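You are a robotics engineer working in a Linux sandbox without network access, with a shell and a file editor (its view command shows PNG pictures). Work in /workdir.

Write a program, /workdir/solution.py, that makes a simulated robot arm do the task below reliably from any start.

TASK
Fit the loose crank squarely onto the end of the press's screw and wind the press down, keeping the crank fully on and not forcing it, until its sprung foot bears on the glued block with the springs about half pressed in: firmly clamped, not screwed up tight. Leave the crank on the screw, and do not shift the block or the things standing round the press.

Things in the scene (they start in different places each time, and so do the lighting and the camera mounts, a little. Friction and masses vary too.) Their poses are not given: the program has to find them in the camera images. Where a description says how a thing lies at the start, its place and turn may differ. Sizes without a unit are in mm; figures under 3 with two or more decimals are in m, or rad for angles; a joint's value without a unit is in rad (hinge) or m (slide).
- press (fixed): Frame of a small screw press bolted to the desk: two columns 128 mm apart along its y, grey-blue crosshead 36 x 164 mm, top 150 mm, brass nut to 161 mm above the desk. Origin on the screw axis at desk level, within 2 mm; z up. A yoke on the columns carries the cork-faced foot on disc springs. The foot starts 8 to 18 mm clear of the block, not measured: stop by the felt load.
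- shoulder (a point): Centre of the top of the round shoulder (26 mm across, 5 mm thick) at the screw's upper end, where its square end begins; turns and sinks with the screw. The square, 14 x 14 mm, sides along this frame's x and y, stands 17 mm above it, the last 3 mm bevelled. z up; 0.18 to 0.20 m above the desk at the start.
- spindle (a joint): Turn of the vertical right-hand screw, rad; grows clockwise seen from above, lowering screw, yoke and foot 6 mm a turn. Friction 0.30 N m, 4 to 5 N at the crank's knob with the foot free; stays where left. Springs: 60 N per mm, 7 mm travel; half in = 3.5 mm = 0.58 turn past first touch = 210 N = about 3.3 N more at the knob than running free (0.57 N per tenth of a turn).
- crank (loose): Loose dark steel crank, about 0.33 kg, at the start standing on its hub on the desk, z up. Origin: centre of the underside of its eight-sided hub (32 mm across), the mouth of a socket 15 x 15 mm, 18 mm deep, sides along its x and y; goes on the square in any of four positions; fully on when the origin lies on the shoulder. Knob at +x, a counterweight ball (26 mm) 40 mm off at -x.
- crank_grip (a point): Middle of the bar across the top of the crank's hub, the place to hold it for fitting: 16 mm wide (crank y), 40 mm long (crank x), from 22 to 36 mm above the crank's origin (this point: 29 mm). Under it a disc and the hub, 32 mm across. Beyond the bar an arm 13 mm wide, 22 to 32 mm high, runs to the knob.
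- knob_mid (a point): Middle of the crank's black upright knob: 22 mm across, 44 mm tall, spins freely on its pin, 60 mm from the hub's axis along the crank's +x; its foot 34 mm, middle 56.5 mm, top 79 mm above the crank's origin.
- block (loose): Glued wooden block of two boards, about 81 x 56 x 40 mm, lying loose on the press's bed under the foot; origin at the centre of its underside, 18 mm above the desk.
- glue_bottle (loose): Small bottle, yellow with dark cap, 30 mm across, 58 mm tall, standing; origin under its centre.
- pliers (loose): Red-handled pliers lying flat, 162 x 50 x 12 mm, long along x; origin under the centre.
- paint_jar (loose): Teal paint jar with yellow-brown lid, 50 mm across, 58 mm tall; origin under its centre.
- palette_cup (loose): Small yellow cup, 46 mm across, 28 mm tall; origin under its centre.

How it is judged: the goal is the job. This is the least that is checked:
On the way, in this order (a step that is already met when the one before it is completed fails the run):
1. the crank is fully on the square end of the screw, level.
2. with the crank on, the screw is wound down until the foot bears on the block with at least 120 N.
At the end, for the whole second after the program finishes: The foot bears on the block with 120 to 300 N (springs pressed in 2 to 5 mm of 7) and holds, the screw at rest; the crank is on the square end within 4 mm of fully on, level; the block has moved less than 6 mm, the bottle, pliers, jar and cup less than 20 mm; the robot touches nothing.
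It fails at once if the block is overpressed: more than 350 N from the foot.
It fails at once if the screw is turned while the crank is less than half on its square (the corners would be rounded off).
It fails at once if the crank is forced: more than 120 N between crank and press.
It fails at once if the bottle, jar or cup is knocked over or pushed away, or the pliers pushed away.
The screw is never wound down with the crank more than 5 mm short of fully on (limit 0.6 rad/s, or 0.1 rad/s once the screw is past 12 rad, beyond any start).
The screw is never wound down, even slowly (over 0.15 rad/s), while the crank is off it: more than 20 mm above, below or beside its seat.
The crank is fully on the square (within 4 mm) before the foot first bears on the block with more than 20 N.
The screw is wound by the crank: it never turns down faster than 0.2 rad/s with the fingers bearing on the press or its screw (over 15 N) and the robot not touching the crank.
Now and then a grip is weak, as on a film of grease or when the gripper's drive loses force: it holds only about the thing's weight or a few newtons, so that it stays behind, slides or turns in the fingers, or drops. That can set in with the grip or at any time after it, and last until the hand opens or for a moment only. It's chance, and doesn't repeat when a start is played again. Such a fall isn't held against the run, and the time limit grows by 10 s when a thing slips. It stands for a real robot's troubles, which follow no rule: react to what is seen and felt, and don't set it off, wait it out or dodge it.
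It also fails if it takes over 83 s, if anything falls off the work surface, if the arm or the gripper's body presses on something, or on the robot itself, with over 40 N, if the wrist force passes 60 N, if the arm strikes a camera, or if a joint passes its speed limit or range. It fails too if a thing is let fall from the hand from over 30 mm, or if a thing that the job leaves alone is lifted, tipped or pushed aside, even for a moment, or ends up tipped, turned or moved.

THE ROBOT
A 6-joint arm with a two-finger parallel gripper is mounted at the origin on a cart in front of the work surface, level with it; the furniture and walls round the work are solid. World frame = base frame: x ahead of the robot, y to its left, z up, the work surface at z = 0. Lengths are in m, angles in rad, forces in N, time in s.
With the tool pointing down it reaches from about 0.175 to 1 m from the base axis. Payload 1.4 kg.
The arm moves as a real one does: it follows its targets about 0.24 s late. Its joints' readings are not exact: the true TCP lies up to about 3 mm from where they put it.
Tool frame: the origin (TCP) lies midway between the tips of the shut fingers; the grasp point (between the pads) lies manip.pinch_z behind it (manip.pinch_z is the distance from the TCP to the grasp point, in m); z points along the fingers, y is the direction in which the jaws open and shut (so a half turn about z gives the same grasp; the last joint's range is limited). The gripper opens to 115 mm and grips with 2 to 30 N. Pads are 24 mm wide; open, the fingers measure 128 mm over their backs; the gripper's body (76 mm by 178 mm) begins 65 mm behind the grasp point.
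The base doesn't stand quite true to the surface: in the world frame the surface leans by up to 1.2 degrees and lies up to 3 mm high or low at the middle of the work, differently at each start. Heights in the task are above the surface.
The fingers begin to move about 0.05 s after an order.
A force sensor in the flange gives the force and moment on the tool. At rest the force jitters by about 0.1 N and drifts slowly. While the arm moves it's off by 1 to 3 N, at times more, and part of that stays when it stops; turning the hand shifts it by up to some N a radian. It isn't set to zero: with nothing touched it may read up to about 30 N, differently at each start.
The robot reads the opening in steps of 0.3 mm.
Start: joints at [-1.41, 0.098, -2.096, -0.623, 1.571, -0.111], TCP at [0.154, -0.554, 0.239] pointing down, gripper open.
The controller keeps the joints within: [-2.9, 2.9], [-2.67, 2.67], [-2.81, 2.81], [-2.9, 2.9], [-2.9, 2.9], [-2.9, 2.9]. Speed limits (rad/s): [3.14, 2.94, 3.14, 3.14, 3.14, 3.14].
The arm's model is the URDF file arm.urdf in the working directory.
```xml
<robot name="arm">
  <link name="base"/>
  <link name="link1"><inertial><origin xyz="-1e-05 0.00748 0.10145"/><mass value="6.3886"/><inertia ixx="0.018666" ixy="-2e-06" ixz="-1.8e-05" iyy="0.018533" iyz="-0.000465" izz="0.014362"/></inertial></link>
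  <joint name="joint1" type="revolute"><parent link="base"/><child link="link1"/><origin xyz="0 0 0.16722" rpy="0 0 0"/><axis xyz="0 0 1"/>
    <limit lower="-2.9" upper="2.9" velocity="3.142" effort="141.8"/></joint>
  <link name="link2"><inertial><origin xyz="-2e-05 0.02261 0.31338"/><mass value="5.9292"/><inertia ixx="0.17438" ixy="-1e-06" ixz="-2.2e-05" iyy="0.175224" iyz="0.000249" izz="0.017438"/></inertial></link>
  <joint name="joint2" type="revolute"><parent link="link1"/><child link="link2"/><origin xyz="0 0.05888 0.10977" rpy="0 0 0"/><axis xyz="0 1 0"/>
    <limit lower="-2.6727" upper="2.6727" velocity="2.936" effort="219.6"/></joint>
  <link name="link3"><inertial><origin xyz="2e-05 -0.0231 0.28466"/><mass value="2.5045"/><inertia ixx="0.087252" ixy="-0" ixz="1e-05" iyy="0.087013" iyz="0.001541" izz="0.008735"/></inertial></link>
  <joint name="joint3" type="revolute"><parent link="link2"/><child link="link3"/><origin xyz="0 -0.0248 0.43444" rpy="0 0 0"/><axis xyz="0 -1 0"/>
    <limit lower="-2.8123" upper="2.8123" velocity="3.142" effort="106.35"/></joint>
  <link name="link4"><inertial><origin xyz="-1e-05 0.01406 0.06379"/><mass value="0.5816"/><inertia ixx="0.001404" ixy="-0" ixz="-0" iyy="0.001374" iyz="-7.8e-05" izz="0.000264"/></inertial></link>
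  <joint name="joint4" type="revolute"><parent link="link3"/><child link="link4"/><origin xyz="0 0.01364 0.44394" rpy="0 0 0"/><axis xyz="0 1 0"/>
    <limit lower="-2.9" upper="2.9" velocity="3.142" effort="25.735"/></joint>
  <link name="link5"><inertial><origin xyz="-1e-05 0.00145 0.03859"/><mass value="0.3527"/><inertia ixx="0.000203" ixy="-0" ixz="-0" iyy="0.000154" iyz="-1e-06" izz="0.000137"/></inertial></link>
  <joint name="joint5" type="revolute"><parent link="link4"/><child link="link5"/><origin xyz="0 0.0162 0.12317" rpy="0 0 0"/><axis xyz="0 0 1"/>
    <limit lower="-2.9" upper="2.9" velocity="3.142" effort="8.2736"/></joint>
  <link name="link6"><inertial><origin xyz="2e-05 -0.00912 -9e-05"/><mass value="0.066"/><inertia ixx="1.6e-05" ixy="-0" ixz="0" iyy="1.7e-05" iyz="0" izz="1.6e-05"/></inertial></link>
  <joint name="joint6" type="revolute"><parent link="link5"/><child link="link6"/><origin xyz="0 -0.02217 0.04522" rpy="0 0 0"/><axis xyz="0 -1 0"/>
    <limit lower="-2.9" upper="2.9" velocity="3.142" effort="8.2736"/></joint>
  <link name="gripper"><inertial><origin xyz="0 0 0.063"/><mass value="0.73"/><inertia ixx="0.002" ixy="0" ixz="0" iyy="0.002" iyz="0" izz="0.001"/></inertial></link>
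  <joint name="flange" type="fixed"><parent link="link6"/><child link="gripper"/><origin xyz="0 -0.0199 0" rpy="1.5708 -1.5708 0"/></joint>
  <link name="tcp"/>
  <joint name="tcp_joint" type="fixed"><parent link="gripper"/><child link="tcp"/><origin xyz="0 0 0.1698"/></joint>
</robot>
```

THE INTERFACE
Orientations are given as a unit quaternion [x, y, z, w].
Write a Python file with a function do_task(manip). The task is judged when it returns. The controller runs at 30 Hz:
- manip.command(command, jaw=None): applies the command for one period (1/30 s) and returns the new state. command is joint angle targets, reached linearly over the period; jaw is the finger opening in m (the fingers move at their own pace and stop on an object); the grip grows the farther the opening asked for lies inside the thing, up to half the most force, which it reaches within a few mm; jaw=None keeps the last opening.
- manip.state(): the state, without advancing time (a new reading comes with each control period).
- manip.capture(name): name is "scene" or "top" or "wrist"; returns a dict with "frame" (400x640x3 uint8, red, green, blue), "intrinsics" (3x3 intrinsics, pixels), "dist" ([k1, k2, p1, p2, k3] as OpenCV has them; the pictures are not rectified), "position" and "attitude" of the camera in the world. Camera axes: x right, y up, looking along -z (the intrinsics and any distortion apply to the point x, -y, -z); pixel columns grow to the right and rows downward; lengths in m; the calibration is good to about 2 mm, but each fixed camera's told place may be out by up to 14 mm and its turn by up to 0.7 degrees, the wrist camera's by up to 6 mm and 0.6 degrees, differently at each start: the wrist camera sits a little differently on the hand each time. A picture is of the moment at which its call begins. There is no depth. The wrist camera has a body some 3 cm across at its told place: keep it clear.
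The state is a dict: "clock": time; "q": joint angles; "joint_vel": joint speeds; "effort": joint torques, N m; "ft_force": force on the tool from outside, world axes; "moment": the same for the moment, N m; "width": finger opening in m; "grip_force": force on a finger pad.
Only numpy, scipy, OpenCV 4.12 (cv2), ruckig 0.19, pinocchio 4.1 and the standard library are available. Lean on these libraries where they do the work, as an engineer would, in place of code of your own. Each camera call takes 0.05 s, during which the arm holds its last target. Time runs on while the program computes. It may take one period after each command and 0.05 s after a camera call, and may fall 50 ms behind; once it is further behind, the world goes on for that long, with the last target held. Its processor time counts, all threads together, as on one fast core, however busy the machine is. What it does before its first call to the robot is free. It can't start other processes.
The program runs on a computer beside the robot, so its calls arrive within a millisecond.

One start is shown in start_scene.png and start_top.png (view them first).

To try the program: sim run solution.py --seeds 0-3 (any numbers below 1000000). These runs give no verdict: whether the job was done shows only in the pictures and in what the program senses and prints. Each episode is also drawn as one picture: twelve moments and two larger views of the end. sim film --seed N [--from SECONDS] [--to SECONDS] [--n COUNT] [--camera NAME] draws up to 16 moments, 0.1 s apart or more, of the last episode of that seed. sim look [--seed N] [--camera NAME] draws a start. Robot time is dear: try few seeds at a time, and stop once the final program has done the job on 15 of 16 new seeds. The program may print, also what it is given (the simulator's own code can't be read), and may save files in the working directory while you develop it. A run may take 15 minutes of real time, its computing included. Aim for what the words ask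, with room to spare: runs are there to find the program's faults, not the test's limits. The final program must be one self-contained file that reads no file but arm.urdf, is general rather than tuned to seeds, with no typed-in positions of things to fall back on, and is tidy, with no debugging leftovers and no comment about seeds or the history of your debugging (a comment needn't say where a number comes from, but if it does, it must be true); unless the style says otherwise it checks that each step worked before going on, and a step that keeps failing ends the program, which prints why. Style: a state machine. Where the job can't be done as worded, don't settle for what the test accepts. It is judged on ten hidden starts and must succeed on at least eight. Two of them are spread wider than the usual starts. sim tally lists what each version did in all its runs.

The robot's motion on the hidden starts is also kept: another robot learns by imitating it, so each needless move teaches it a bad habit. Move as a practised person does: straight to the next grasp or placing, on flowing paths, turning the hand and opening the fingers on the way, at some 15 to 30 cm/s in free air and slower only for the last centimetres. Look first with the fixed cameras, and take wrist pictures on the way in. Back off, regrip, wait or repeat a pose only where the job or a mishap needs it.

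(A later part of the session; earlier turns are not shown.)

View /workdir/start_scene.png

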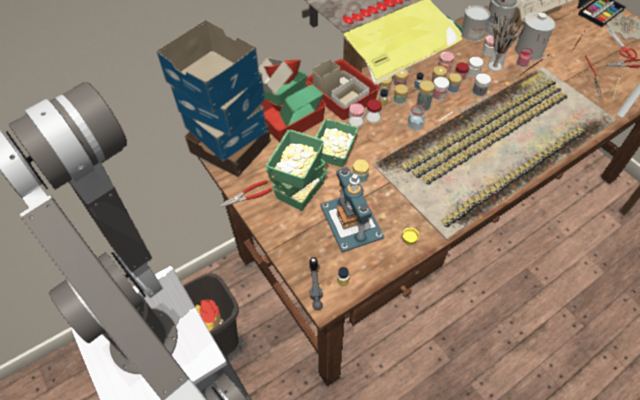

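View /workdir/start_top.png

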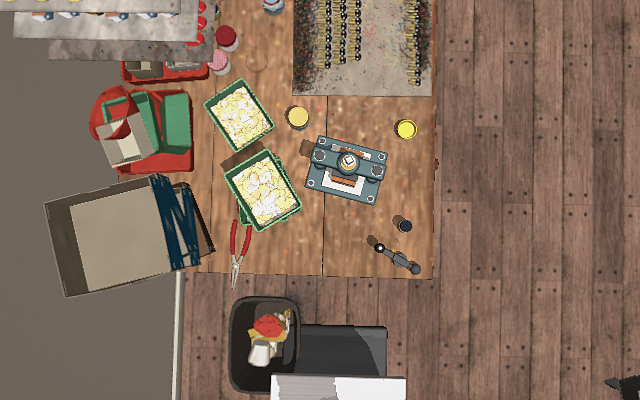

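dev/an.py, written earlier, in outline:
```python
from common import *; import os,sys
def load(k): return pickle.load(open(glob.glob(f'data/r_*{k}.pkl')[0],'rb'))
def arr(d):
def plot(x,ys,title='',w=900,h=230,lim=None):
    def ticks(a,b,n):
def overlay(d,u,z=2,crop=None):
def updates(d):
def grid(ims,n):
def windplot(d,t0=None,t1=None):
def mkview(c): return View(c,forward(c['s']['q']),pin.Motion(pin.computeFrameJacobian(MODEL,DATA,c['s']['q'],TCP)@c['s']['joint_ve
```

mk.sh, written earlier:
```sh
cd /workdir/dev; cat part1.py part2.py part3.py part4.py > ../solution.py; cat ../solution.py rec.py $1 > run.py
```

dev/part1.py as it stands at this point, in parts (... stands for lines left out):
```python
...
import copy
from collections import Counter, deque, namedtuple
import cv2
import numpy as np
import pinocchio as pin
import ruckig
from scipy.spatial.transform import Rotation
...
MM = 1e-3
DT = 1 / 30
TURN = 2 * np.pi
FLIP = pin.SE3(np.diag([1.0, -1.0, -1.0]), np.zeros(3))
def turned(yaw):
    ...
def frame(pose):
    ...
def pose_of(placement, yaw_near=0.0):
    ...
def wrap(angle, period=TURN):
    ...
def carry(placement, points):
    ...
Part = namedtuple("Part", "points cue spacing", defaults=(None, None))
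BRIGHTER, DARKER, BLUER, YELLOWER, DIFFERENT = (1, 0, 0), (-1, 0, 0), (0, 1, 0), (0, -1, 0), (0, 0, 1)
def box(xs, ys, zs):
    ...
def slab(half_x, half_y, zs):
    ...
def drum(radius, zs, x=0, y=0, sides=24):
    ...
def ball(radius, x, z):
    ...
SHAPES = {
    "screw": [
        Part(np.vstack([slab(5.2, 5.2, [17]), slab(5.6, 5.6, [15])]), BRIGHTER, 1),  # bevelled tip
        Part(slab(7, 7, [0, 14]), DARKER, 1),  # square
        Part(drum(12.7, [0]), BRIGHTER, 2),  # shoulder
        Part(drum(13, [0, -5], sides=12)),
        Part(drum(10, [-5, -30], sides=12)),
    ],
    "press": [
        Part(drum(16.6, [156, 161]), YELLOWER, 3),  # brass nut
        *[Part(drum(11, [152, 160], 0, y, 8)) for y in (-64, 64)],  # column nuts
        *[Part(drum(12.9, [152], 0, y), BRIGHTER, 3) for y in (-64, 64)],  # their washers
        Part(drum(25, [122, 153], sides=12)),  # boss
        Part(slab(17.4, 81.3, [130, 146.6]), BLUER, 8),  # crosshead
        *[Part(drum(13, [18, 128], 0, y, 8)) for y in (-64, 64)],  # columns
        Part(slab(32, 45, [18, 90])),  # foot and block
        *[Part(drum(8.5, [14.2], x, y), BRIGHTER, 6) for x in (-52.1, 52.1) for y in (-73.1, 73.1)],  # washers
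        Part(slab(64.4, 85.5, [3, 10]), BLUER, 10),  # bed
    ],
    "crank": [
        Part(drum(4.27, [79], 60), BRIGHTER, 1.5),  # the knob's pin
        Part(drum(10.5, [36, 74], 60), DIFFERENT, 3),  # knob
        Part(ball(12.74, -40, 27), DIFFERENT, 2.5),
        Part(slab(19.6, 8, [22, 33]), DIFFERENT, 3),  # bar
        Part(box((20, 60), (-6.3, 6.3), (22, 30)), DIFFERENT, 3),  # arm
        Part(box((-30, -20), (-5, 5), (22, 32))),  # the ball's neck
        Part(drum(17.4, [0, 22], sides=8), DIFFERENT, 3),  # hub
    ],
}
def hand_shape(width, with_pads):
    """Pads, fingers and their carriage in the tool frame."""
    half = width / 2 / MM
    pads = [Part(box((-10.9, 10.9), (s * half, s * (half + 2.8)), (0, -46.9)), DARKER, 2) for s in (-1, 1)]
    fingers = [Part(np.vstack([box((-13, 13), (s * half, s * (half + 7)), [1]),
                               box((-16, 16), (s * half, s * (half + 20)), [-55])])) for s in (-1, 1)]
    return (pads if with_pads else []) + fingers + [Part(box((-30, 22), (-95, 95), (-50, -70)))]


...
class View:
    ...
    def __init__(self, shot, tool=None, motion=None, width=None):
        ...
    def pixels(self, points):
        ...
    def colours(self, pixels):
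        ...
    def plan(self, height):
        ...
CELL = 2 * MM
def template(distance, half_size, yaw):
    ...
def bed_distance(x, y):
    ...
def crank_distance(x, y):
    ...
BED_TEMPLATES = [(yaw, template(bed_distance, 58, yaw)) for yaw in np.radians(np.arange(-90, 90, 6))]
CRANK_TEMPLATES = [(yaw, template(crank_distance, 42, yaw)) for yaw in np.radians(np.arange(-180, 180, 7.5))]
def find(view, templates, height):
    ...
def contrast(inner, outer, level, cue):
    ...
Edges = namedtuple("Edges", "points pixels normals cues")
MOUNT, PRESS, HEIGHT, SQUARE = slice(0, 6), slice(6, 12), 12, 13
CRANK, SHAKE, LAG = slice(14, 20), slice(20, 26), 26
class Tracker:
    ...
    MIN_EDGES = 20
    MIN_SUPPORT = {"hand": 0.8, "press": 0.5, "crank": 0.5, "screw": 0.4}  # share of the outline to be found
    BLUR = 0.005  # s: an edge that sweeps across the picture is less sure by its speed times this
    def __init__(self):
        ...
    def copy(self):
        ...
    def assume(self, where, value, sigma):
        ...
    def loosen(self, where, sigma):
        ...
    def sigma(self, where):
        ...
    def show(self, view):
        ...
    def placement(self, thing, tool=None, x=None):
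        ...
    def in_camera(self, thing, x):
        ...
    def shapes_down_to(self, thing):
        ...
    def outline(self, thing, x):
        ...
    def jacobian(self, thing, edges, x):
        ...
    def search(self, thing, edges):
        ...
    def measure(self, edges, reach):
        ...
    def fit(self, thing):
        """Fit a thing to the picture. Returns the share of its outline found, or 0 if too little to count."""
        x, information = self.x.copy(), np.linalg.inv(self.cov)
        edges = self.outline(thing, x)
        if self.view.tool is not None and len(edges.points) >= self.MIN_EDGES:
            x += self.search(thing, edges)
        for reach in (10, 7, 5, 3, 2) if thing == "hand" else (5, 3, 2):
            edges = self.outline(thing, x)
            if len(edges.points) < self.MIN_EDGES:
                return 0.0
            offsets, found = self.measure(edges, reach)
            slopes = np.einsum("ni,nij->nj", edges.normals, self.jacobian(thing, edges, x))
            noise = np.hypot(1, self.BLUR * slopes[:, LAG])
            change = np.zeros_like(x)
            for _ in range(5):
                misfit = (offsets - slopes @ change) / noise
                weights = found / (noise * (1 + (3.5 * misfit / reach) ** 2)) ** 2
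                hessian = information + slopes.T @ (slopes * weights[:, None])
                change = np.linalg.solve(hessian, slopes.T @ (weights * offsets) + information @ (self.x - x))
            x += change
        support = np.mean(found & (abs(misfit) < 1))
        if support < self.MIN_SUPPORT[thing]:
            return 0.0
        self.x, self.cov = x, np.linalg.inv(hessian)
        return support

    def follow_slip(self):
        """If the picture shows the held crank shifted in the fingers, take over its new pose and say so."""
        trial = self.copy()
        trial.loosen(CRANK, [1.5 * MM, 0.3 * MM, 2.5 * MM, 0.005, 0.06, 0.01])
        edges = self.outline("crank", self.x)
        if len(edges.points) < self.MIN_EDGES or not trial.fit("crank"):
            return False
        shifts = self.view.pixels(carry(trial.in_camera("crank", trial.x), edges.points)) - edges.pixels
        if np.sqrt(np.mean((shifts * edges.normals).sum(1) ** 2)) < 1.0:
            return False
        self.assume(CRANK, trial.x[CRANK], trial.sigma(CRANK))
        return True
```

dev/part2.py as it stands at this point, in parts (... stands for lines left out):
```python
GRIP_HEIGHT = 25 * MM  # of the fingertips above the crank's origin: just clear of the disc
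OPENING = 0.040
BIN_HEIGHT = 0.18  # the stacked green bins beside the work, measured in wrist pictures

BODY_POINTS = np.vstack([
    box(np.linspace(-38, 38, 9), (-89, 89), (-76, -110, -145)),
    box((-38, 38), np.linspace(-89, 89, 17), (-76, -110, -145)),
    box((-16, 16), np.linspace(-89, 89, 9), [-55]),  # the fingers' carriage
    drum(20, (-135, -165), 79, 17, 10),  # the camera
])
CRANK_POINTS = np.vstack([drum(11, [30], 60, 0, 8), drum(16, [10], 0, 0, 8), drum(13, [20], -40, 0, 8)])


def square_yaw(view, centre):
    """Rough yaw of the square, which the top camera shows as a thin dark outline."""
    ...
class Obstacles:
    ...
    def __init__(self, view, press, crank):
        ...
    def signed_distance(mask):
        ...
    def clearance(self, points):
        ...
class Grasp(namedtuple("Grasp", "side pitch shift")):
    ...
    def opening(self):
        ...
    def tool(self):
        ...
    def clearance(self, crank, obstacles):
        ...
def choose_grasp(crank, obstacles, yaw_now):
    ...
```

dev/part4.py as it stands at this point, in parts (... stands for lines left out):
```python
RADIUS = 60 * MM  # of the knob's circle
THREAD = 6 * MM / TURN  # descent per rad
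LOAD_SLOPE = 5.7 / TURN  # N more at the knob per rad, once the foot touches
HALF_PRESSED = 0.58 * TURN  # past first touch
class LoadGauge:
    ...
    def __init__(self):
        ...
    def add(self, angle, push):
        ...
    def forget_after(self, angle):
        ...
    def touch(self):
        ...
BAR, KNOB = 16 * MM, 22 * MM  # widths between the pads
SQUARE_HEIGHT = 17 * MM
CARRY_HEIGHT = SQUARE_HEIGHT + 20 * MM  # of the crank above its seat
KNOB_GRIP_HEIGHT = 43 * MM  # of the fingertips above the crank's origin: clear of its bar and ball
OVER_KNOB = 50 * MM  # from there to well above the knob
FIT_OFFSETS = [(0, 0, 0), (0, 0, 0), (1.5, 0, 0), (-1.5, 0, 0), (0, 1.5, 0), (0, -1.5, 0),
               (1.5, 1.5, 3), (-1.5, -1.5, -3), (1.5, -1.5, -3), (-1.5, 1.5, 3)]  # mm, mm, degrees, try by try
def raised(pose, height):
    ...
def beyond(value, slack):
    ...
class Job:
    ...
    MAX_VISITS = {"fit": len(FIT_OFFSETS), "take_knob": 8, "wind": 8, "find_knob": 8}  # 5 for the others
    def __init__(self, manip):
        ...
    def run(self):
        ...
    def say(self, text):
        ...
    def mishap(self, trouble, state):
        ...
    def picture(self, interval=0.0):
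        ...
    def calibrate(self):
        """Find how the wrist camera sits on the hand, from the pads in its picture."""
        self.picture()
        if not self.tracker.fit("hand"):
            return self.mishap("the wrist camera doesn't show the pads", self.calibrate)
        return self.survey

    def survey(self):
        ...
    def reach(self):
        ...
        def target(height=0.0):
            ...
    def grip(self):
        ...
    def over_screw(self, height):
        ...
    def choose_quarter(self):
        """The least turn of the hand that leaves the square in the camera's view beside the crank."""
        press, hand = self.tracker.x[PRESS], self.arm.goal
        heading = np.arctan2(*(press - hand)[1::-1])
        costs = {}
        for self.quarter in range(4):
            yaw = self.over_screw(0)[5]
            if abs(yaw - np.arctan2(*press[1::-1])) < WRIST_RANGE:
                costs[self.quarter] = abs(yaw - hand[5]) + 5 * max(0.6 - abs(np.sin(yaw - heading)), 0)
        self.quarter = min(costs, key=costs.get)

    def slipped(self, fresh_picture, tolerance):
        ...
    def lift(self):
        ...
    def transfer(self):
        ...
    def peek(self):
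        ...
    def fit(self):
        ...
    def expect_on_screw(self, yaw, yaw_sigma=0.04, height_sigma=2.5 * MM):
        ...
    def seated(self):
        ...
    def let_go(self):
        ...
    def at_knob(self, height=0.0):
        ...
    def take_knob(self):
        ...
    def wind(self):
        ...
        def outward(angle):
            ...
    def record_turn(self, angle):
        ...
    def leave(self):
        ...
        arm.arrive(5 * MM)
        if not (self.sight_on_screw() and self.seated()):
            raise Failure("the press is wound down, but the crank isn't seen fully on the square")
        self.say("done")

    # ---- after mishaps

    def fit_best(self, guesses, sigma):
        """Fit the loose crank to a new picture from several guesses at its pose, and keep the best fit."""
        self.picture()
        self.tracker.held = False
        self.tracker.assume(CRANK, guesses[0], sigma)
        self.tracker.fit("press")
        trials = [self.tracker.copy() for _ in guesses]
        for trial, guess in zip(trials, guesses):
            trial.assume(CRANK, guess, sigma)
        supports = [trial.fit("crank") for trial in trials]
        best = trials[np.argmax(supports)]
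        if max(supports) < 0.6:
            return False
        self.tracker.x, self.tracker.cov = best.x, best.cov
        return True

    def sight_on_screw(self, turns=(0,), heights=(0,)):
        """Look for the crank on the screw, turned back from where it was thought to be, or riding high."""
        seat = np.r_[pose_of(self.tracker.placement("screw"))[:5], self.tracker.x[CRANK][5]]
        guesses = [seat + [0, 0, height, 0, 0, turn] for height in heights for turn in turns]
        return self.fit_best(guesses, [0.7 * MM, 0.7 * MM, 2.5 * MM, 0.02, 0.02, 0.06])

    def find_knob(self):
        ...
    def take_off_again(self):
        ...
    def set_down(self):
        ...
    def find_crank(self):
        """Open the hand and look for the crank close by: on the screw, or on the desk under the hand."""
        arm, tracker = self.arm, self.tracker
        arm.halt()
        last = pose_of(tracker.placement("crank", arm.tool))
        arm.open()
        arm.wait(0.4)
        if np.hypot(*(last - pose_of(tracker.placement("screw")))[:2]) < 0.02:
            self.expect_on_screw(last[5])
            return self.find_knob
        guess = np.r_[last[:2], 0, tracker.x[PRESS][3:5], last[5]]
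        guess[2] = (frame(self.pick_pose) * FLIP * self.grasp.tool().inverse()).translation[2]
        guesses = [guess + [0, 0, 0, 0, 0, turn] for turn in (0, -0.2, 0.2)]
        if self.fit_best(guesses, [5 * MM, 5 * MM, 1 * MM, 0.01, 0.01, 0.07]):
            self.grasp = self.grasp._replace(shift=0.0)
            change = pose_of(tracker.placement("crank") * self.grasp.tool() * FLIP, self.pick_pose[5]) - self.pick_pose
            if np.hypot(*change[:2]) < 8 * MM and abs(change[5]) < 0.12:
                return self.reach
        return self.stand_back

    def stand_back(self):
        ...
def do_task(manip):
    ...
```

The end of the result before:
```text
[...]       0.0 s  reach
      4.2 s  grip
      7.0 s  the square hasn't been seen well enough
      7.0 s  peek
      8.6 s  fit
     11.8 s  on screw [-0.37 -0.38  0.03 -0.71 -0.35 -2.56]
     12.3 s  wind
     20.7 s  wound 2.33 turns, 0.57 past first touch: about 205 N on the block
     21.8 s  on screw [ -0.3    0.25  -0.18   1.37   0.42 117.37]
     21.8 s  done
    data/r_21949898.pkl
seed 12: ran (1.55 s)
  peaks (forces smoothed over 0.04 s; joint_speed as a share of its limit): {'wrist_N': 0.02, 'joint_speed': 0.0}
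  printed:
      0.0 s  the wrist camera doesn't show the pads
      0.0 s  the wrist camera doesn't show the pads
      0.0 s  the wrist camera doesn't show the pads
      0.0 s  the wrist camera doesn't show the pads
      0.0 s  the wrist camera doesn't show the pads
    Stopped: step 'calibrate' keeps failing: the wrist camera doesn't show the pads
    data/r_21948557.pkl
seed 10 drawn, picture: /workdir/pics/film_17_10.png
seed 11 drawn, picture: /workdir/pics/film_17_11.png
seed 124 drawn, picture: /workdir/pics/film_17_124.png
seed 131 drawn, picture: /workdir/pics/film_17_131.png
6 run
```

```bash
cd /workdir/dev; python - <<'E'
from an import *
ims=[]
Tracker.MIN_SUPPORT['hand']=0.1
for k in ('43059','48557'):
    d=load(k); c=d['pics'][0]; T=Tracker(); T.show(mkview(c)); print(T.fit('hand'),T.x[:6]*1e3)
    im=cv2.resize(c['frame'][...,::-1],None,fx=2,fy=2)
    for x,col in ((T.x,(0,255,0)),(0*T.x,(0,0,255))):
        for p in T.outline('hand',x).pixels: cv2.circle(im,tuple((p*2+.5).round().astype(int)),1,col,-1)
    ims.append(im[:,:960])
d=load('49898'); updates(d)
us=[u for u in d['upd'] if u['things']==['screw']]
ims+=[overlay(d,u)[:,160:1120] for u in us if 6.3<d['pics'][u['pic']]['s']['clock']<7.1][-2:]
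d=load('49607'); 
for i,u in enumerate(d['upd']):
    t=d['pics'][u['pic']]['s']['clock']
    if u['held'] and u['things']==['crank']: print(i,round(t,2),u['support'],u['x'][CRANK]*1e3,u['x'][:6]*1e3)
    if u['held'] and u['things']==['crank'] and 7.7<t<7.85: ims+=[overlay(d,u)[:,160:1120],overlay(d,dict(u,x=u['before'][0]))[:,160:1120]]
grid(ims,2)
E
```

View /tmp/m.png

```text
0.5934959349593496 [-3.47  6.05 -3.47 -4.87 -3.18  0.89]
0.624 [-0.64  3.95 -1.6  -2.53  0.78 -8.59]
0 0.00 0.028 {'h': 0.95} M [-1.2 -2.7 -0.9  1.  -6.1 -2.7] S [  0.   0. 190.] [0. 0.] sq 0.0+-6.9 C [0. 0. 0. 0. 0.] 0.0 lag [5.]
1 0.05 0.016 {'p': 0.88} M [-1.2 -2.7 -0.9  1.  -6.1 -2.7] S [597.4 -70.4 189.8] [-7.1 -0.7] sq 0.0+-6.9 C [ 412. -154.    0.    0.    0.] 30.0 lag [5.]
2 0.05 0.012 {'c': 1.0} M [-1.2 -2.7 -0.9  1.  -6.1 -2.7] S [597.  -70.3 190.1] [-6.9 -0.3] sq 0.0+-6.9 C [ 412.4 -151.5   -0.4   -1.4   -0.9] 32.5 lag [5.]
3 2.23 0.017 {'c': 0.97} M [-1.3 -2.7 -1.   1.1 -5.7 -2.9] S [616.2 -73.3 190.4] [-8.  -6.9] sq 85.0+-6.9 C [ 432.7 -154.8   -1.2   -3.5   -2.7] 32.5 lag [6.2]
4 2.23 0.004 {'p': 0.0} M [-1.3 -2.7 -1.   1.1 -5.7 -2.9] S [616.2 -73.3 190.4] [-8.  -6.9] sq 85.0+-6.9 C [ 432.7 -154.8   -1.2   -3.5   -2.7] 32.5 lag [6.2]
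5 2.52 0.012 {'c': 0.93} M [-1.4 -2.7 -1.   1.1 -5.3 -3.1] S [616.2 -73.2 190.3] [-7.8 -7. ] sq 85.0+-6.9 C [ 432.6 -154.7   -2.7   -4.5   -3.3] 32.2 lag [7.4]
6 2.52 0.004 {'p': 0.0} M [-1.4 -2.7 -1.   1.1 -5.3 -3.1] S [616.2 -73.2 190.3] [-7.8 -7. ] sq 85.0+-6.9 C [ 432.6 -154.7   -2.7   -4.5   -3.3] 32.2 lag [7.4]
7 2.80 0.012 {'c': 0.95} M [-1.5 -2.6 -1.   1.3 -4.6 -3.3] S [615.4 -73.4 190.2] [-8.  -6.8] sq 85.0+-6.9 C [ 431.9 -155.    -3.    -5.2   -5.1] 32.3 lag [9.7]
8 2.80 0.004 {'p': 0.0} M [-1.5 -2.6 -1.   1.3 -4.6 -3.3] S [615.4 -73.4 190.2] [-8.  -6.8] sq 85.0+-6.9 C [ 431.9 -155.    -3.    -5.2   -5.1] 32.3 lag [9.7]
9 3.08 0.015 {'c': 0.97} M [-1.6 -2.6 -1.   1.4 -4.1 -3.5] S [615.2 -73.4 190.2] [-8.  -6.8] sq 85.0+-6.9 C [ 431.7 -155.    -2.8   -5.6   -5.8] 32.2 lag [10.]
10 3.08 0.004 {'p': 0.0} M [-1.6 -2.6 -1.   1.4 -4.1 -3.5] S [615.2 -73.4 190.2] [-8.  -6.8] sq 85.0+-6.9 C [ 431.7 -155.    -2.8   -5.6   -5.8] 32.2 lag [10.]
11 3.37 0.015 {'c': 0.98} M [-1.6 -2.6 -1.   1.9 -4.  -3.6] S [615.1 -73.5 190.2] [-8.  -6.7] sq 85.0+-6.9 C [ 431.6 -155.1   -2.8   -5.9   -6.2] 32.2 lag [10.]
12 3.37 0.000 {'p': 0.0} M [-1.6 -2.6 -1.   1.9 -4.  -3.6] S [615.1 -73.5 190.2] [-8.  -6.7] sq 85.0+-6.9 C [ 431.6 -155.1   -2.8   -5.9   -6.2] 32.2 lag [10.]
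13 4.42 0.008 {'c': 1.0} M [-1.6 -2.6 -1.   1.7 -4.  -3.6] S [615.1 -73.5 190.2] [-8.  -6.8] sq 85.0+-6.9 C [  0.6   0.  -25.9  -0.1  -0.9] 180.0 lag [10.1]
14 4.70 0.012 {'c': 1.0} M [-1.6 -2.6 -1.   1.7 -4.1 -3.6] S [615.1 -73.5 190.2] [-8.  -6.8] sq 85.0+-6.9 C [  0.9  -0.1 -25.1  -0.2  -4.9] 180.0 lag [10.1]
15 4.98 0.008 {'c': 1.0} M [-1.6 -2.6 -1.   1.6 -4.1 -3.6] S [615.1 -73.5 190.2] [-8.  -6.8] sq 85.0+-6.9 C [  1.   -0.1 -25.2  -0.1  -8.3] 180.0 lag [10.2]
16 5.27 0.008 {'c': 1.0} M [-1.6 -2.6 -1.   1.7 -4.1 -3.6] S [615.1 -73.5 190.2] [-8.  -6.8] sq 85.0+-6.9 C [  0.6  -0.  -25.3  -0.2  -0.7] 180.0 lag [10.1]
17 5.55 0.011 {'c': 1.0} M [-1.6 -2.6 -1.   1.7 -4.1 -3.6] S [615.1 -73.5 190.2] [-8.  -6.8] sq 85.0+-6.9 C [  0.6  -0.  -25.6  -0.2  -1.4] 180.0 lag [10.1]
18 5.55 0.004 {'p': 0.0} M [-1.6 -2.6 -1.   1.7 -4.  -3.6] S [615.1 -73.5 190.2] [-8.  -6.8] sq 85.0+-6.9 C [  0.6   0.  -25.9  -0.1  -0.9] 180.0 lag [10.1]
19 5.77 0.012 {'c': 0.97} M [-1.6 -2.6 -1.   1.7 -4.1 -3.6] S [615.1 -73.5 190.2] [-8.  -6.8] sq 85.0+-6.9 C [  0.7  -0.  -25.2  -0.2  -2.2] 180.0 lag [10.1]
20 5.77 0.004 {'p': 0.0} M [-1.6 -2.6 -1.   1.7 -4.  -3.6] S [615.1 -73.5 190.2] [-8.  -6.8] sq 85.0+-6.9 C [  0.6   0.  -25.9  -0.1  -0.9] 180.0 lag [10.1]
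21 5.98 0.008 {'c': 1.0} M [-1.6 -2.6 -1.   1.7 -4.1 -3.6] S [615.1 -73.5 190.2] [-8.  -6.8] sq 85.0+-6.9 C [  0.8  -0.  -24.9  -0.3  -3.4] 180.1 lag [10.1]
22 5.98 0.004 {'p': 0.0} M [-1.6 -2.6 -1.   1.7 -4.  -3.6] S [615.1 -73.5 190.2] [-8.  -6.8] sq 85.0+-6.9 C [  0.6   0.  -25.9  -0.1  -0.9] 180.0 lag [10.1]
23 6.20 0.008 {'c': 0.97} M [-1.6 -2.6 -1.   1.7 -4.1 -3.6] S [615.1 -73.5 190.2] [-8.  -6.8] sq 85.0+-6.9 C [  0.7   0.  -25.2  -0.3  -2.3] 180.0 lag [10.1]
24 6.20 0.012 {'p': 0.83} M [-1.6 -2.6 -1.   1.5 -4.  -3.6] S [615.2 -74.1 188.8] [-8.2 -6.7] sq 85.0+-6.9 C [  0.6   0.  -25.9  -0.1  -0.9] 180.0 lag [10.]
25 6.20 0.004 {'s': 0.0} M [-1.6 -2.6 -1.   1.5 -4.  -3.6] S [615.2 -74.1 188.8] [-8.2 -6.7] sq 85.0+-6.9 C [  0.6   0.  -25.9  -0.1  -0.9] 180.0 lag [10.]
26 6.42 0.008 {'c': 0.95} M [-1.6 -2.6 -1.   1.4 -4.  -3.6] S [615.2 -74.1 188.8] [-8.2 -6.7] sq 85.0+-6.9 C [  1.1   0.  -24.7  -0.2  -7.6] 180.0 lag [10.]
27 6.42 0.012 {'p': 0.51} M [-1.6 -2.5 -1.   2.  -3.8 -3.6] S [614.8 -74.2 188.2] [-8.5 -9. ] sq 85.0+-6.9 C [  0.6   0.  -25.9  -0.1  -0.9] 180.0 lag [9.8]
28 6.42 0.004 {'s': 0.0} M [-1.6 -2.5 -1.   2.  -3.8 -3.6] S [614.8 -74.2 188.2] [-8.5 -9. ] sq 85.0+-6.9 C [  0.6   0.  -25.9  -0.1  -0.9] 180.0 lag [9.8]
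29 6.63 0.012 {'c': 0.75} M [-1.6 -2.6 -1.   1.9 -3.9 -3.6] S [614.8 -74.2 188.2] [-8.5 -9.1] sq 85.0+-6.9 C [  0.9  -0.1 -25.2  -0.2  -2.7] 180.0 lag [9.8]
30 6.63 0.016 {'p': 0.78} M [-1.6 -2.5 -1.   2.1 -4.2 -3.5] S [614.8 -75.  188.1] [-6.6 -9.9] sq 85.0+-6.9 C [  0.6   0.  -25.9  -0.1  -0.9] 180.0 lag [10.1]
31 6.63 0.010 {'s': 0.77} M [-1.6 -2.5 -1.   2.1 -4.2 -3.6] S [614.8 -75.  190.5] [-6.5 -9.7] sq 82.4+-4.8 C [  0.6   0.  -25.9  -0.1  -0.9] 180.0 lag [10.1]
32 6.85 0.008 {'c': 1.0} M [-1.6 -2.5 -1.   2.1 -4.2 -3.6] S [614.8 -75.  190.5] [-6.5 -9.7] sq 82.4+-4.8 C [  1.    0.  -24.8  -0.1  -5.1] 179.9 lag [10.1]
33 6.85 0.012 {'p': 0.95} M [-1.5 -2.6 -1.   1.9 -4.5 -3.6] S [614.6 -75.1 190.6] [ -6.8 -10. ] sq 82.4+-4.8 C [  0.6   0.  -25.9  -0.1  -0.9] 180.0 lag [10.4]
34 6.85 0.012 {'s': 0.66} M [-1.5 -2.5 -1.   1.9 -4.5 -3.6] S [614.7 -75.2 190.7] [-6.7 -9.7] sq 80.8+-2.8 C [  0.6   0.  -25.9  -0.1  -0.9] 180.0 lag [10.4]
35 7.90 0.016 {'p': 0.91} M [-1.6 -2.5 -1.   2.1 -4.3 -3.9] S [614.9 -74.9 190.4] [-8.  -8.8] sq 80.8+-5.4 C [  0.6   0.  -25.9  -0.1  -0.9] 180.0 lag [10.1]
36 7.90 0.012 {'s': 0.9} M [-1.6 -2.5 -1.   2.1 -4.3 -4. ] S [615.  -74.8 190.5] [-8.4 -8.5] sq 81.1+-1.2 C [  0.6   0.  -25.9  -0.1  -0.9] 180.0 lag [10.1]
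37 8.12 0.008 {'c': 0.97} M [-1.6 -2.5 -1.   2.1 -4.4 -4. ] S [615.  -74.8 190.5] [-8.4 -8.5] sq 81.1+-1.2 C [  0.7  -0.  -25.1  -0.5  -2.7] 180.0 lag [10.1]
38 8.12 0.012 {'p': 0.91} M [-1.6 -2.5 -1.   2.1 -4.3 -4.1] S [615.  -74.7 190.4] [-8.9 -8.3] sq 81.1+-1.2 C [  0.6   0.  -25.9  -0.1  -0.9] 180.0 lag [10.2]
39 8.12 0.008 {'s': 0.85} M [-1.6 -2.5 -1.   2.1 -4.3 -4.1] S [615.  -74.7 190.3] [-9.  -8.2] sq 81.3+-0.9 C [  0.6   0.  -25.9  -0.1  -0.9] 180.0 lag [10.2]
40 8.33 0.008 {'c': 1.0} M [-1.6 -2.5 -1.   2.1 -4.3 -4.1] S [615.  -74.7 190.3] [-9.1 -8.2] sq 81.3+-0.9 C [  0.7  -0.  -25.2  -0.4  -3.2] 180.1 lag [10.2]
41 8.33 0.016 {'p': 0.91} M [-1.6 -2.5 -1.   2.2 -4.2 -4.1] S [615.  -74.6 190.2] [-9.4 -8.1] sq 81.3+-0.9 C [  0.6   0.  -25.9  -0.1  -0.9] 180.0 lag [10.2]
42 8.33 0.008 {'s': 0.88} M [-1.6 -2.5 -1.   2.2 -4.2 -4.1] S [615.  -74.6 190.1] [-9.6 -8. ] sq 81.3+-0.8 C [  0.6   0.  -25.9  -0.1  -0.9] 180.0 lag [10.2]
43 8.55 0.008 {'c': 1.0} M [-1.6 -2.5 -1.   2.2 -4.3 -4.1] S [615.1 -74.6 190.1] [-9.6 -8. ] sq 81.3+-0.8 C [  0.9  -0.1 -25.   -0.2  -6.2] 180.1 lag [10.2]
44 8.55 0.020 {'p': 0.92} M [-1.6 -2.5 -1.   2.1 -4.2 -4.1] S [615.  -74.5 190.2] [-9.5 -8.1] sq 81.3+-0.8 C [  0.6   0.  -25.9  -0.1  -0.9] 180.0 lag [10.2]
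45 8.55 0.008 {'s': 0.88} M [-1.6 -2.5 -1.   2.1 -4.2 -4.1] S [615.  -74.5 190.1] [-9.5 -8.3] sq 81.3+-0.7 C [  0.6   0.  -25.9  -0.1  -0.9] 180.0 lag [10.2]
46 8.83 0.012 {'c': 0.85} M [-1.6 -2.5 -1.   2.1 -4.3 -4.1] S [615.  -74.5 190.1] [-9.5 -8.4] sq 81.3+-0.7 C [  0.8  -0.1 -25.2  -0.1  -3.6] 180.0 lag [10.2]
47 9.12 0.008 {'c': 0.93} M [-1.6 -2.5 -1.   2.1 -4.3 -4.1] S [615.  -74.5 190.1] [-9.5 -8.4] sq 81.3+-0.7 C [  0.9  -0.1 -24.9  -0.   -6.2] 180.0 lag [10.2]
48 11.07 0.016 {'p': 0.93} M [-1.6 -2.6 -1.   2.  -4.2 -4.1] S [615.  -74.5 190.2] [-9.7 -8.4] sq 81.3+-0.7 C [615.  -74.5 190.1  -9.5  -8.3] 81.3 lag [10.2]
49 11.07 0.008 {'c': 0.9} M [-1.6 -2.6 -1.   1.9 -4.2 -4.1] S [615.  -74.4 190.2] [-9.6 -8.3] sq 81.3+-0.7 C [615.3 -74.8 190.3  -8.5  -7.6] 81.1 lag [10.2]
50 11.35 0.020 {'p': 0.93} M [-1.6 -2.6 -1.   1.9 -4.2 -4. ] S [615.  -74.4 190.2] [-9.8 -8.5] sq 81.3+-0.7 C [615.3 -74.8 190.3  -8.5  -7.6] 81.1 lag [10.2]
51 11.35 0.008 {'c': 0.8} M [-1.6 -2.6 -1.   1.8 -4.2 -4. ] S [615.  -74.4 190.3] [-9.8 -8.5] sq 81.3+-0.7 C [615.2 -74.9 190.4  -9.8  -9. ] 81.2 lag [10.2]
52 11.63 0.012 {'p': 0.94} M [-1.6 -2.6 -1.   1.8 -4.1 -4. ] S [615.  -74.4 190.3] [-9.6 -8.5] sq 81.3+-0.7 C [615.2 -74.9 190.4  -9.8  -9. ] 81.2 lag [10.2]
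53 11.63 0.012 {'c': 0.7} M [-1.6 -2.6 -1.   1.8 -4.1 -4. ] S [614.9 -74.4 190.3] [-9.6 -8.6] sq 81.3+-0.7 C [615.3 -74.8 190.4  -9.3  -9.3] 81.2 lag [10.2]
54 21.78 0.016 {'p': 0.9} M [-1.6 -2.6 -1.   1.5 -4.  -4. ] S [615.1 -74.6 176.3] [-9.  -8.5] sq -759.0+-0.7 C [615.1 -74.6 176.3  -9.6  -8.6] -759.2 lag [10.3]
55 21.78 0.008 {'c': 0.88} M [-1.6 -2.6 -1.   1.7 -4.1 -4. ] S [615.1 -74.7 176.3] [-9.2 -8.5] sq -759.0+-0.7 C [615.  -74.3 176.1  -7.9  -9. ] -752.3 lag [10.3]
18 5.38 {'crank': np.float64(0.7575757575757576)} [ -0.68   0.03 -25.8   -3.27   1.18  12.42] [ 1.74  2.7   1.66 -8.68  1.62  2.8 ]
19 5.67 {'crank': np.float64(0.953125)} [  0.02   0.02 -24.56  -3.87  -4.26   6.02] [ 1.77  2.67  1.68 -8.88  1.49  2.81]
20 5.95 {'crank': np.float64(0.921875)} [  0.01   0.04 -24.68  -3.04  -4.2    6.37] [ 1.76  2.67  1.68 -8.88  1.53  2.81]
21 6.23 {'crank': np.float64(0.96875)} [  0.07   0.04 -24.26  -2.31  -3.98   6.32] [ 1.76  2.67  1.68 -8.88  1.56  2.82]
22 6.52 {'crank': np.float64(0.953125)} [ -0.04   0.05 -24.55  -2.66  -3.28   6.99] [ 1.75  2.67  1.68 -8.86  1.56  2.81]
25 6.73 {'crank': np.float64(0.90625)} [ -0.13   0.05 -24.97  -3.76  -3.32   7.01] [ 1.75  2.69  1.67 -8.77  1.56  2.77]
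28 6.95 {'crank': np.float64(0.9375)} [ -0.04   0.08 -24.85  -3.06  -4.1    6.63] [ 1.8   2.65  1.69 -9.04  1.26  2.77]
31 7.17 {'crank': np.float64(0.9206349206349206)} [ -0.18   0.05 -24.42  -3.16  -1.42   5.83] [ 1.84  2.62  1.71 -9.23  0.98  2.76]
34 7.38 {'crank': np.float64(0.921875)} [ -0.09   0.08 -24.62  -3.13  -2.67   5.41] [ 1.86  2.62  1.72 -9.19  0.85  2.77]
37 7.6 {'crank': np.float64(0.90625)} [ -0.04   0.04 -24.86  -2.71  -3.56   7.01] [ 1.89  2.62  1.72 -9.19  0.71  2.8 ]
40 7.82 {'crank': np.float64(0.9848484848484849)} [ -0.32  -0.04 -29.04  -0.36  10.85   5.72] [ 1.97  2.63  1.73 -9.15  0.14  2.75]
43 8.03 {'crank': np.float64(0.9848484848484849)} [ -0.38   0.1  -29.43   0.9   10.8    5.5 ] [ 2.07  2.63  1.76 -9.2  -0.42  2.83]
46 8.25 {'crank': np.float64(0.9545454545454546)} [ -0.49   0.1  -29.65  -0.01  11.23   4.07] [ 2.17  2.67  1.77 -8.89 -1.01  2.86]
49 8.53 {'crank': np.float64(0.9242424242424242)} [ -0.53   0.06 -29.81   0.97  11.28   6.69] [ 2.21  2.7   1.77 -8.71 -1.25  2.92]
50 8.82 {'crank': np.float64(0.8484848484848485)} [ -0.48  -0.04 -29.47   0.04  11.21   6.11] [ 2.21  2.7   1.77 -8.71 -1.3   2.89]
```

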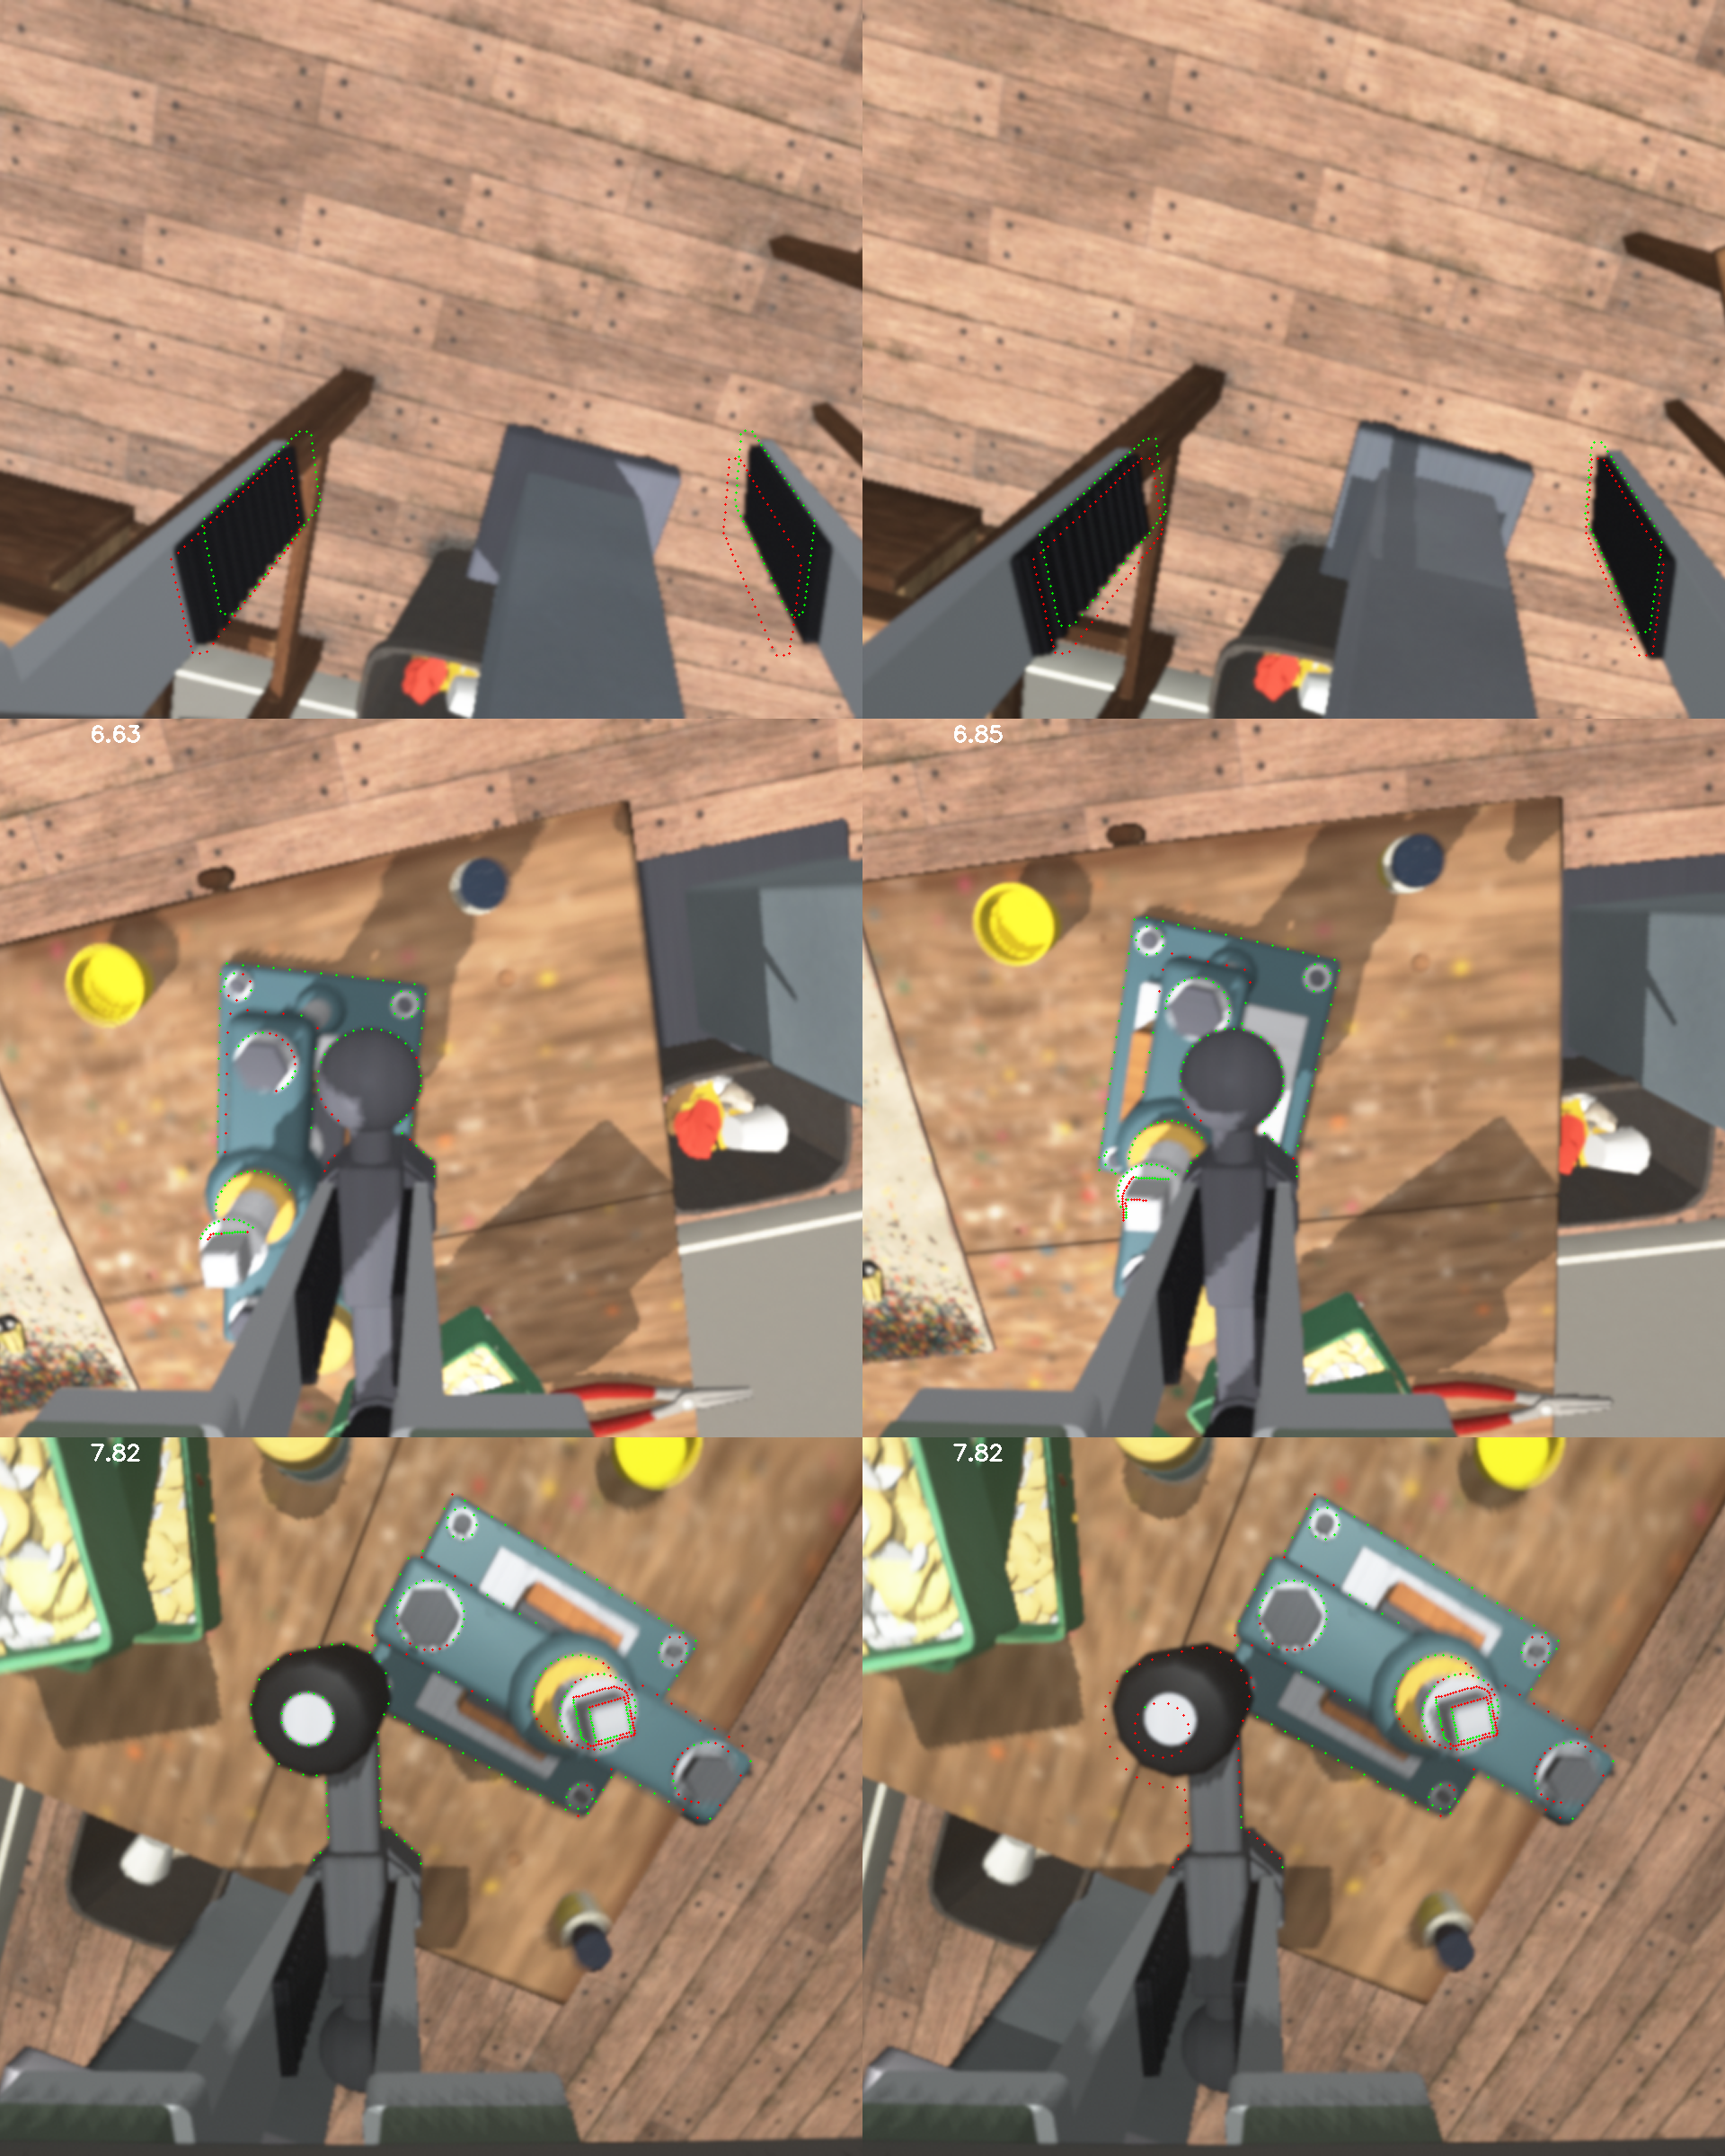

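```bash
cd /workdir; for s in $(seq 200 239); do f=$(sim look --seed $s --camera wrist | awk '{print $2}'); mv $f data/look/wrist_$s.png; done; cd dev; python - <<'E'
s=open('part1.py').read()
s=s.replace("(s * half, s * (half + 20)), [-55])]))","(s * half, s * (half + 24)), [-75])]))").replace("box((-30, 22), (-95, 95), (-50, -70))","box((-30, 14), (-95, 95), (-73, -80))")
s=s.replace('''        for reach in (10, 7, 5, 3, 2) if thing == "hand" else (5, 3, 2):''','''        for reach in (5, 3, 2):''')
s=s.replace('''    def follow_slip(self):''','''    def fit_best(self, thing, where, guesses, sigma):
        """Fit a thing from several guesses at part of the state, and keep the fit with the most support."""
        trials = [self.copy() for _ in guesses]
        for trial, guess in zip(trials, guesses):
            trial.assume(where, guess, sigma)
        supports = [trial.fit(thing) for trial in trials]
        best = trials[np.argmax(supports)]
        if max(supports):
            self.x, self.cov = best.x, best.cov
        return max(supports)

    def follow_slip(self):''')
open('part1.py','w').write(s)
s=open('part2.py').read()
s=s.replace("    box((-16, 16), np.linspace(-89, 89, 9), [-55]),  # the fingers' carriage\n","")
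open('part2.py','w').write(s)
s=open('part4.py').read()
s=s.replace('''        if not self.tracker.fit("hand"):
''','''        depths = [[0, 0, depth * MM, 0, 0, 0] for depth in (-3, 1, 5)]
        if not self.tracker.fit_best("hand", MOUNT, depths, [3 * MM] * 3 + [0.006] * 3):
''')
s=s.replace("costs[self.quarter] = abs(yaw - hand[5]) + 5 * max(0.6 - abs(np.sin(yaw - heading)), 0)","bearing = abs(wrap(heading - yaw))  # the crank hides what is straight ahead, the fingers what is behind\n                costs[self.quarter] = abs(yaw - hand[5]) + 5 * max(0.6 - bearing, bearing - 2.25, 0)")
a=s.index("    def fit_best("); b=s.index("    def sight_on_screw")
s=s[:a]+'''    def sight(self, guesses, sigma):
        """Look for the loose crank in a new picture, from several guesses at its pose."""
        self.picture()
        self.tracker.held = False
        self.tracker.assume(CRANK, guesses[0], sigma)
        self.tracker.fit("press")
        return self.tracker.fit_best("crank", CRANK, guesses, sigma) > 0.6

'''+s[b:]
s=s.replace("self.fit_best(guesses","self.sight(guesses")
open('part4.py','w').write(s)
E
sh mk.sh; python - <<'E'
from an import *
import time
c=load('43059')['pics'][0]; X=[]
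fr=[load(k)['pics'][0]['frame'] for k in ('43059','48557')]+[cv2.imread(f'data/look/wrist_{s}.png')[...,::-1].copy() for s in range(200,240)]
for f in fr:
    c['frame']=f; T=Tracker(); T.show(mkview(c)); t=time.process_time()
    sup=T.fit_best('hand',MOUNT,[[0,0,z*MM,0,0,0] for z in (-3,1,5)],[3*MM]*3+[.006]*3)
    X.append(T.view.tool.actInv(T.view.camera).rotation@T.x[:3]*1e3); print(round(sup,2),X[-1],T.x[3:6]*1e3,round(time.process_time()-t,3))
X=np.array(X); print(X.mean(0),X.std(0),X.min(0),X.max(0))
E
```

```text
0.97 [-5.11 -3.64  4.01] [-2.46 -1.07  2.55] 0.044
0.92 [-3.74 -0.47  5.74] [-0.49  3.81 -1.07] 0.037
0.95 [-2.91  1.2  -0.1 ] [-0.97  1.69  7.23] 0.041
0.98 [-1.26  1.17 -0.37] [ 0.05 -3.5  -8.45] 0.039
0.98 [ 2.41  2.76 -0.35] [ 1.33 -2.28  0.85] 0.034
0.95 [ 0.09 -1.22 -3.62] [-2.38  0.41 -2.1 ] 0.039
0.97 [-1.23  1.38 -0.15] [1.24 0.57 5.03] 0.041
0.94 [-6.41  3.    3.91] [-0.58 -2.42 -4.02] 0.039
0.98 [-3.94  0.72 -0.02] [-1.94 -2.6   6.27] 0.038
0.93 [-6.54  2.78  2.08] [-2.96  2.61 -4.3 ] 0.038
0.98 [-3.75 -2.88  5.27] [-1.89 -1.82 -6.14] 0.039
0.95 [-1.27  1.09  4.65] [-2.96 -0.    1.96] 0.044
0.96 [ 2.25 -3.51  1.56] [-2.22  0.16  5.74] 0.044
0.97 [-4.21  0.43  2.1 ] [-1.38 -0.53 -7.65] 0.038
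0.95 [3.01 2.99 3.29] [ 4.93 -0.05  3.69] 0.037
0.97 [-0.45 -1.25  3.23] [-1.75  0.47 -5.21] 0.039
0.95 [-3.8  -0.97  0.72] [ 0.41 -4.66 -4.15] 0.036
0.98 [-3.11 -0.46 -0.04] [0.72 1.03 2.3 ] 0.037
0.99 [-4.51 -3.41 -1.61] [-1.91  0.89  0.61] 0.039
0.98 [-0.44 -2.19  0.26] [ 1.36 -0.44  2.88] 0.037
0.95 [-2.04 -2.74  0.16] [-2.6  -3.16 -3.66] 0.038
0.96 [-2.73 -1.43  4.05] [ 0.45  0.24 -2.56] 0.036
0.97 [-2.57  3.74  0.39] [-3.3   0.99 -3.  ] 0.036
0.96 [-4.91  1.09  2.16] [ 1.63 -1.87  0.72] 0.035
0.96 [ 1.35 -3.08  4.32] [ 0.1  -6.03 -4.13] 0.041
0.94 [ 1.37 -1.53 -0.62] [0.05 2.81 3.06] 0.041
0.95 [ 2.35 -3.67  0.7 ] [-1.69 -2.36  4.12] 0.04
0.95 [ 0.54 -3.64  4.15] [-0.31 -1.21  6.16] 0.037
0.96 [ 1.39 -0.14 -1.18] [-0.82 -0.84 -6.4 ] 0.042
0.96 [ 0.05 -2.14  1.24] [-0.68 -2.04  5.66] 0.041
0.97 [-5.57  2.9   5.05] [-0.24  1.76  5.22] 0.045
0.96 [ 1.84 -3.8   0.89] [-1.88 -4.86 -5.39] 0.041
0.95 [1.63 2.81 4.5 ] [ 1.95 -3.35 -1.24] 0.039
0.95 [-4.21  0.27  5.55] [ 3.07  1.47 -1.07] 0.042
0.95 [-1.53 -3.94  3.69] [-2.06 -3.06  1.96] 0.042
0.97 [ 0.24  0.97 -2.41] [-0.29 -2.95  1.94] 0.039
0.98 [-3.79 -2.13 -3.84] [-4.57 -4.07  3.68] 0.039
0.93 [-1.5   3.7   2.86] [ 0.09  1.77 -5.88] 0.038
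0.91 [ 0.71 -3.72  5.02] [ 3.2   1.52 -1.34] 0.032
0.95 [ 0.31 -0.82  3.57] [2.3  1.84 2.2 ] 0.036
0.96 [-0.81 -1.77 -2.81] [-2.29  0.2   2.24] 0.039
0.95 [1.56 0.65 4.99] [-0.15 -1.1   4.8 ] 0.037
[-1.46 -0.5   1.74] [2.63 2.37 2.62] [-6.54 -3.94 -3.84] [3.01 3.74 5.74]
```

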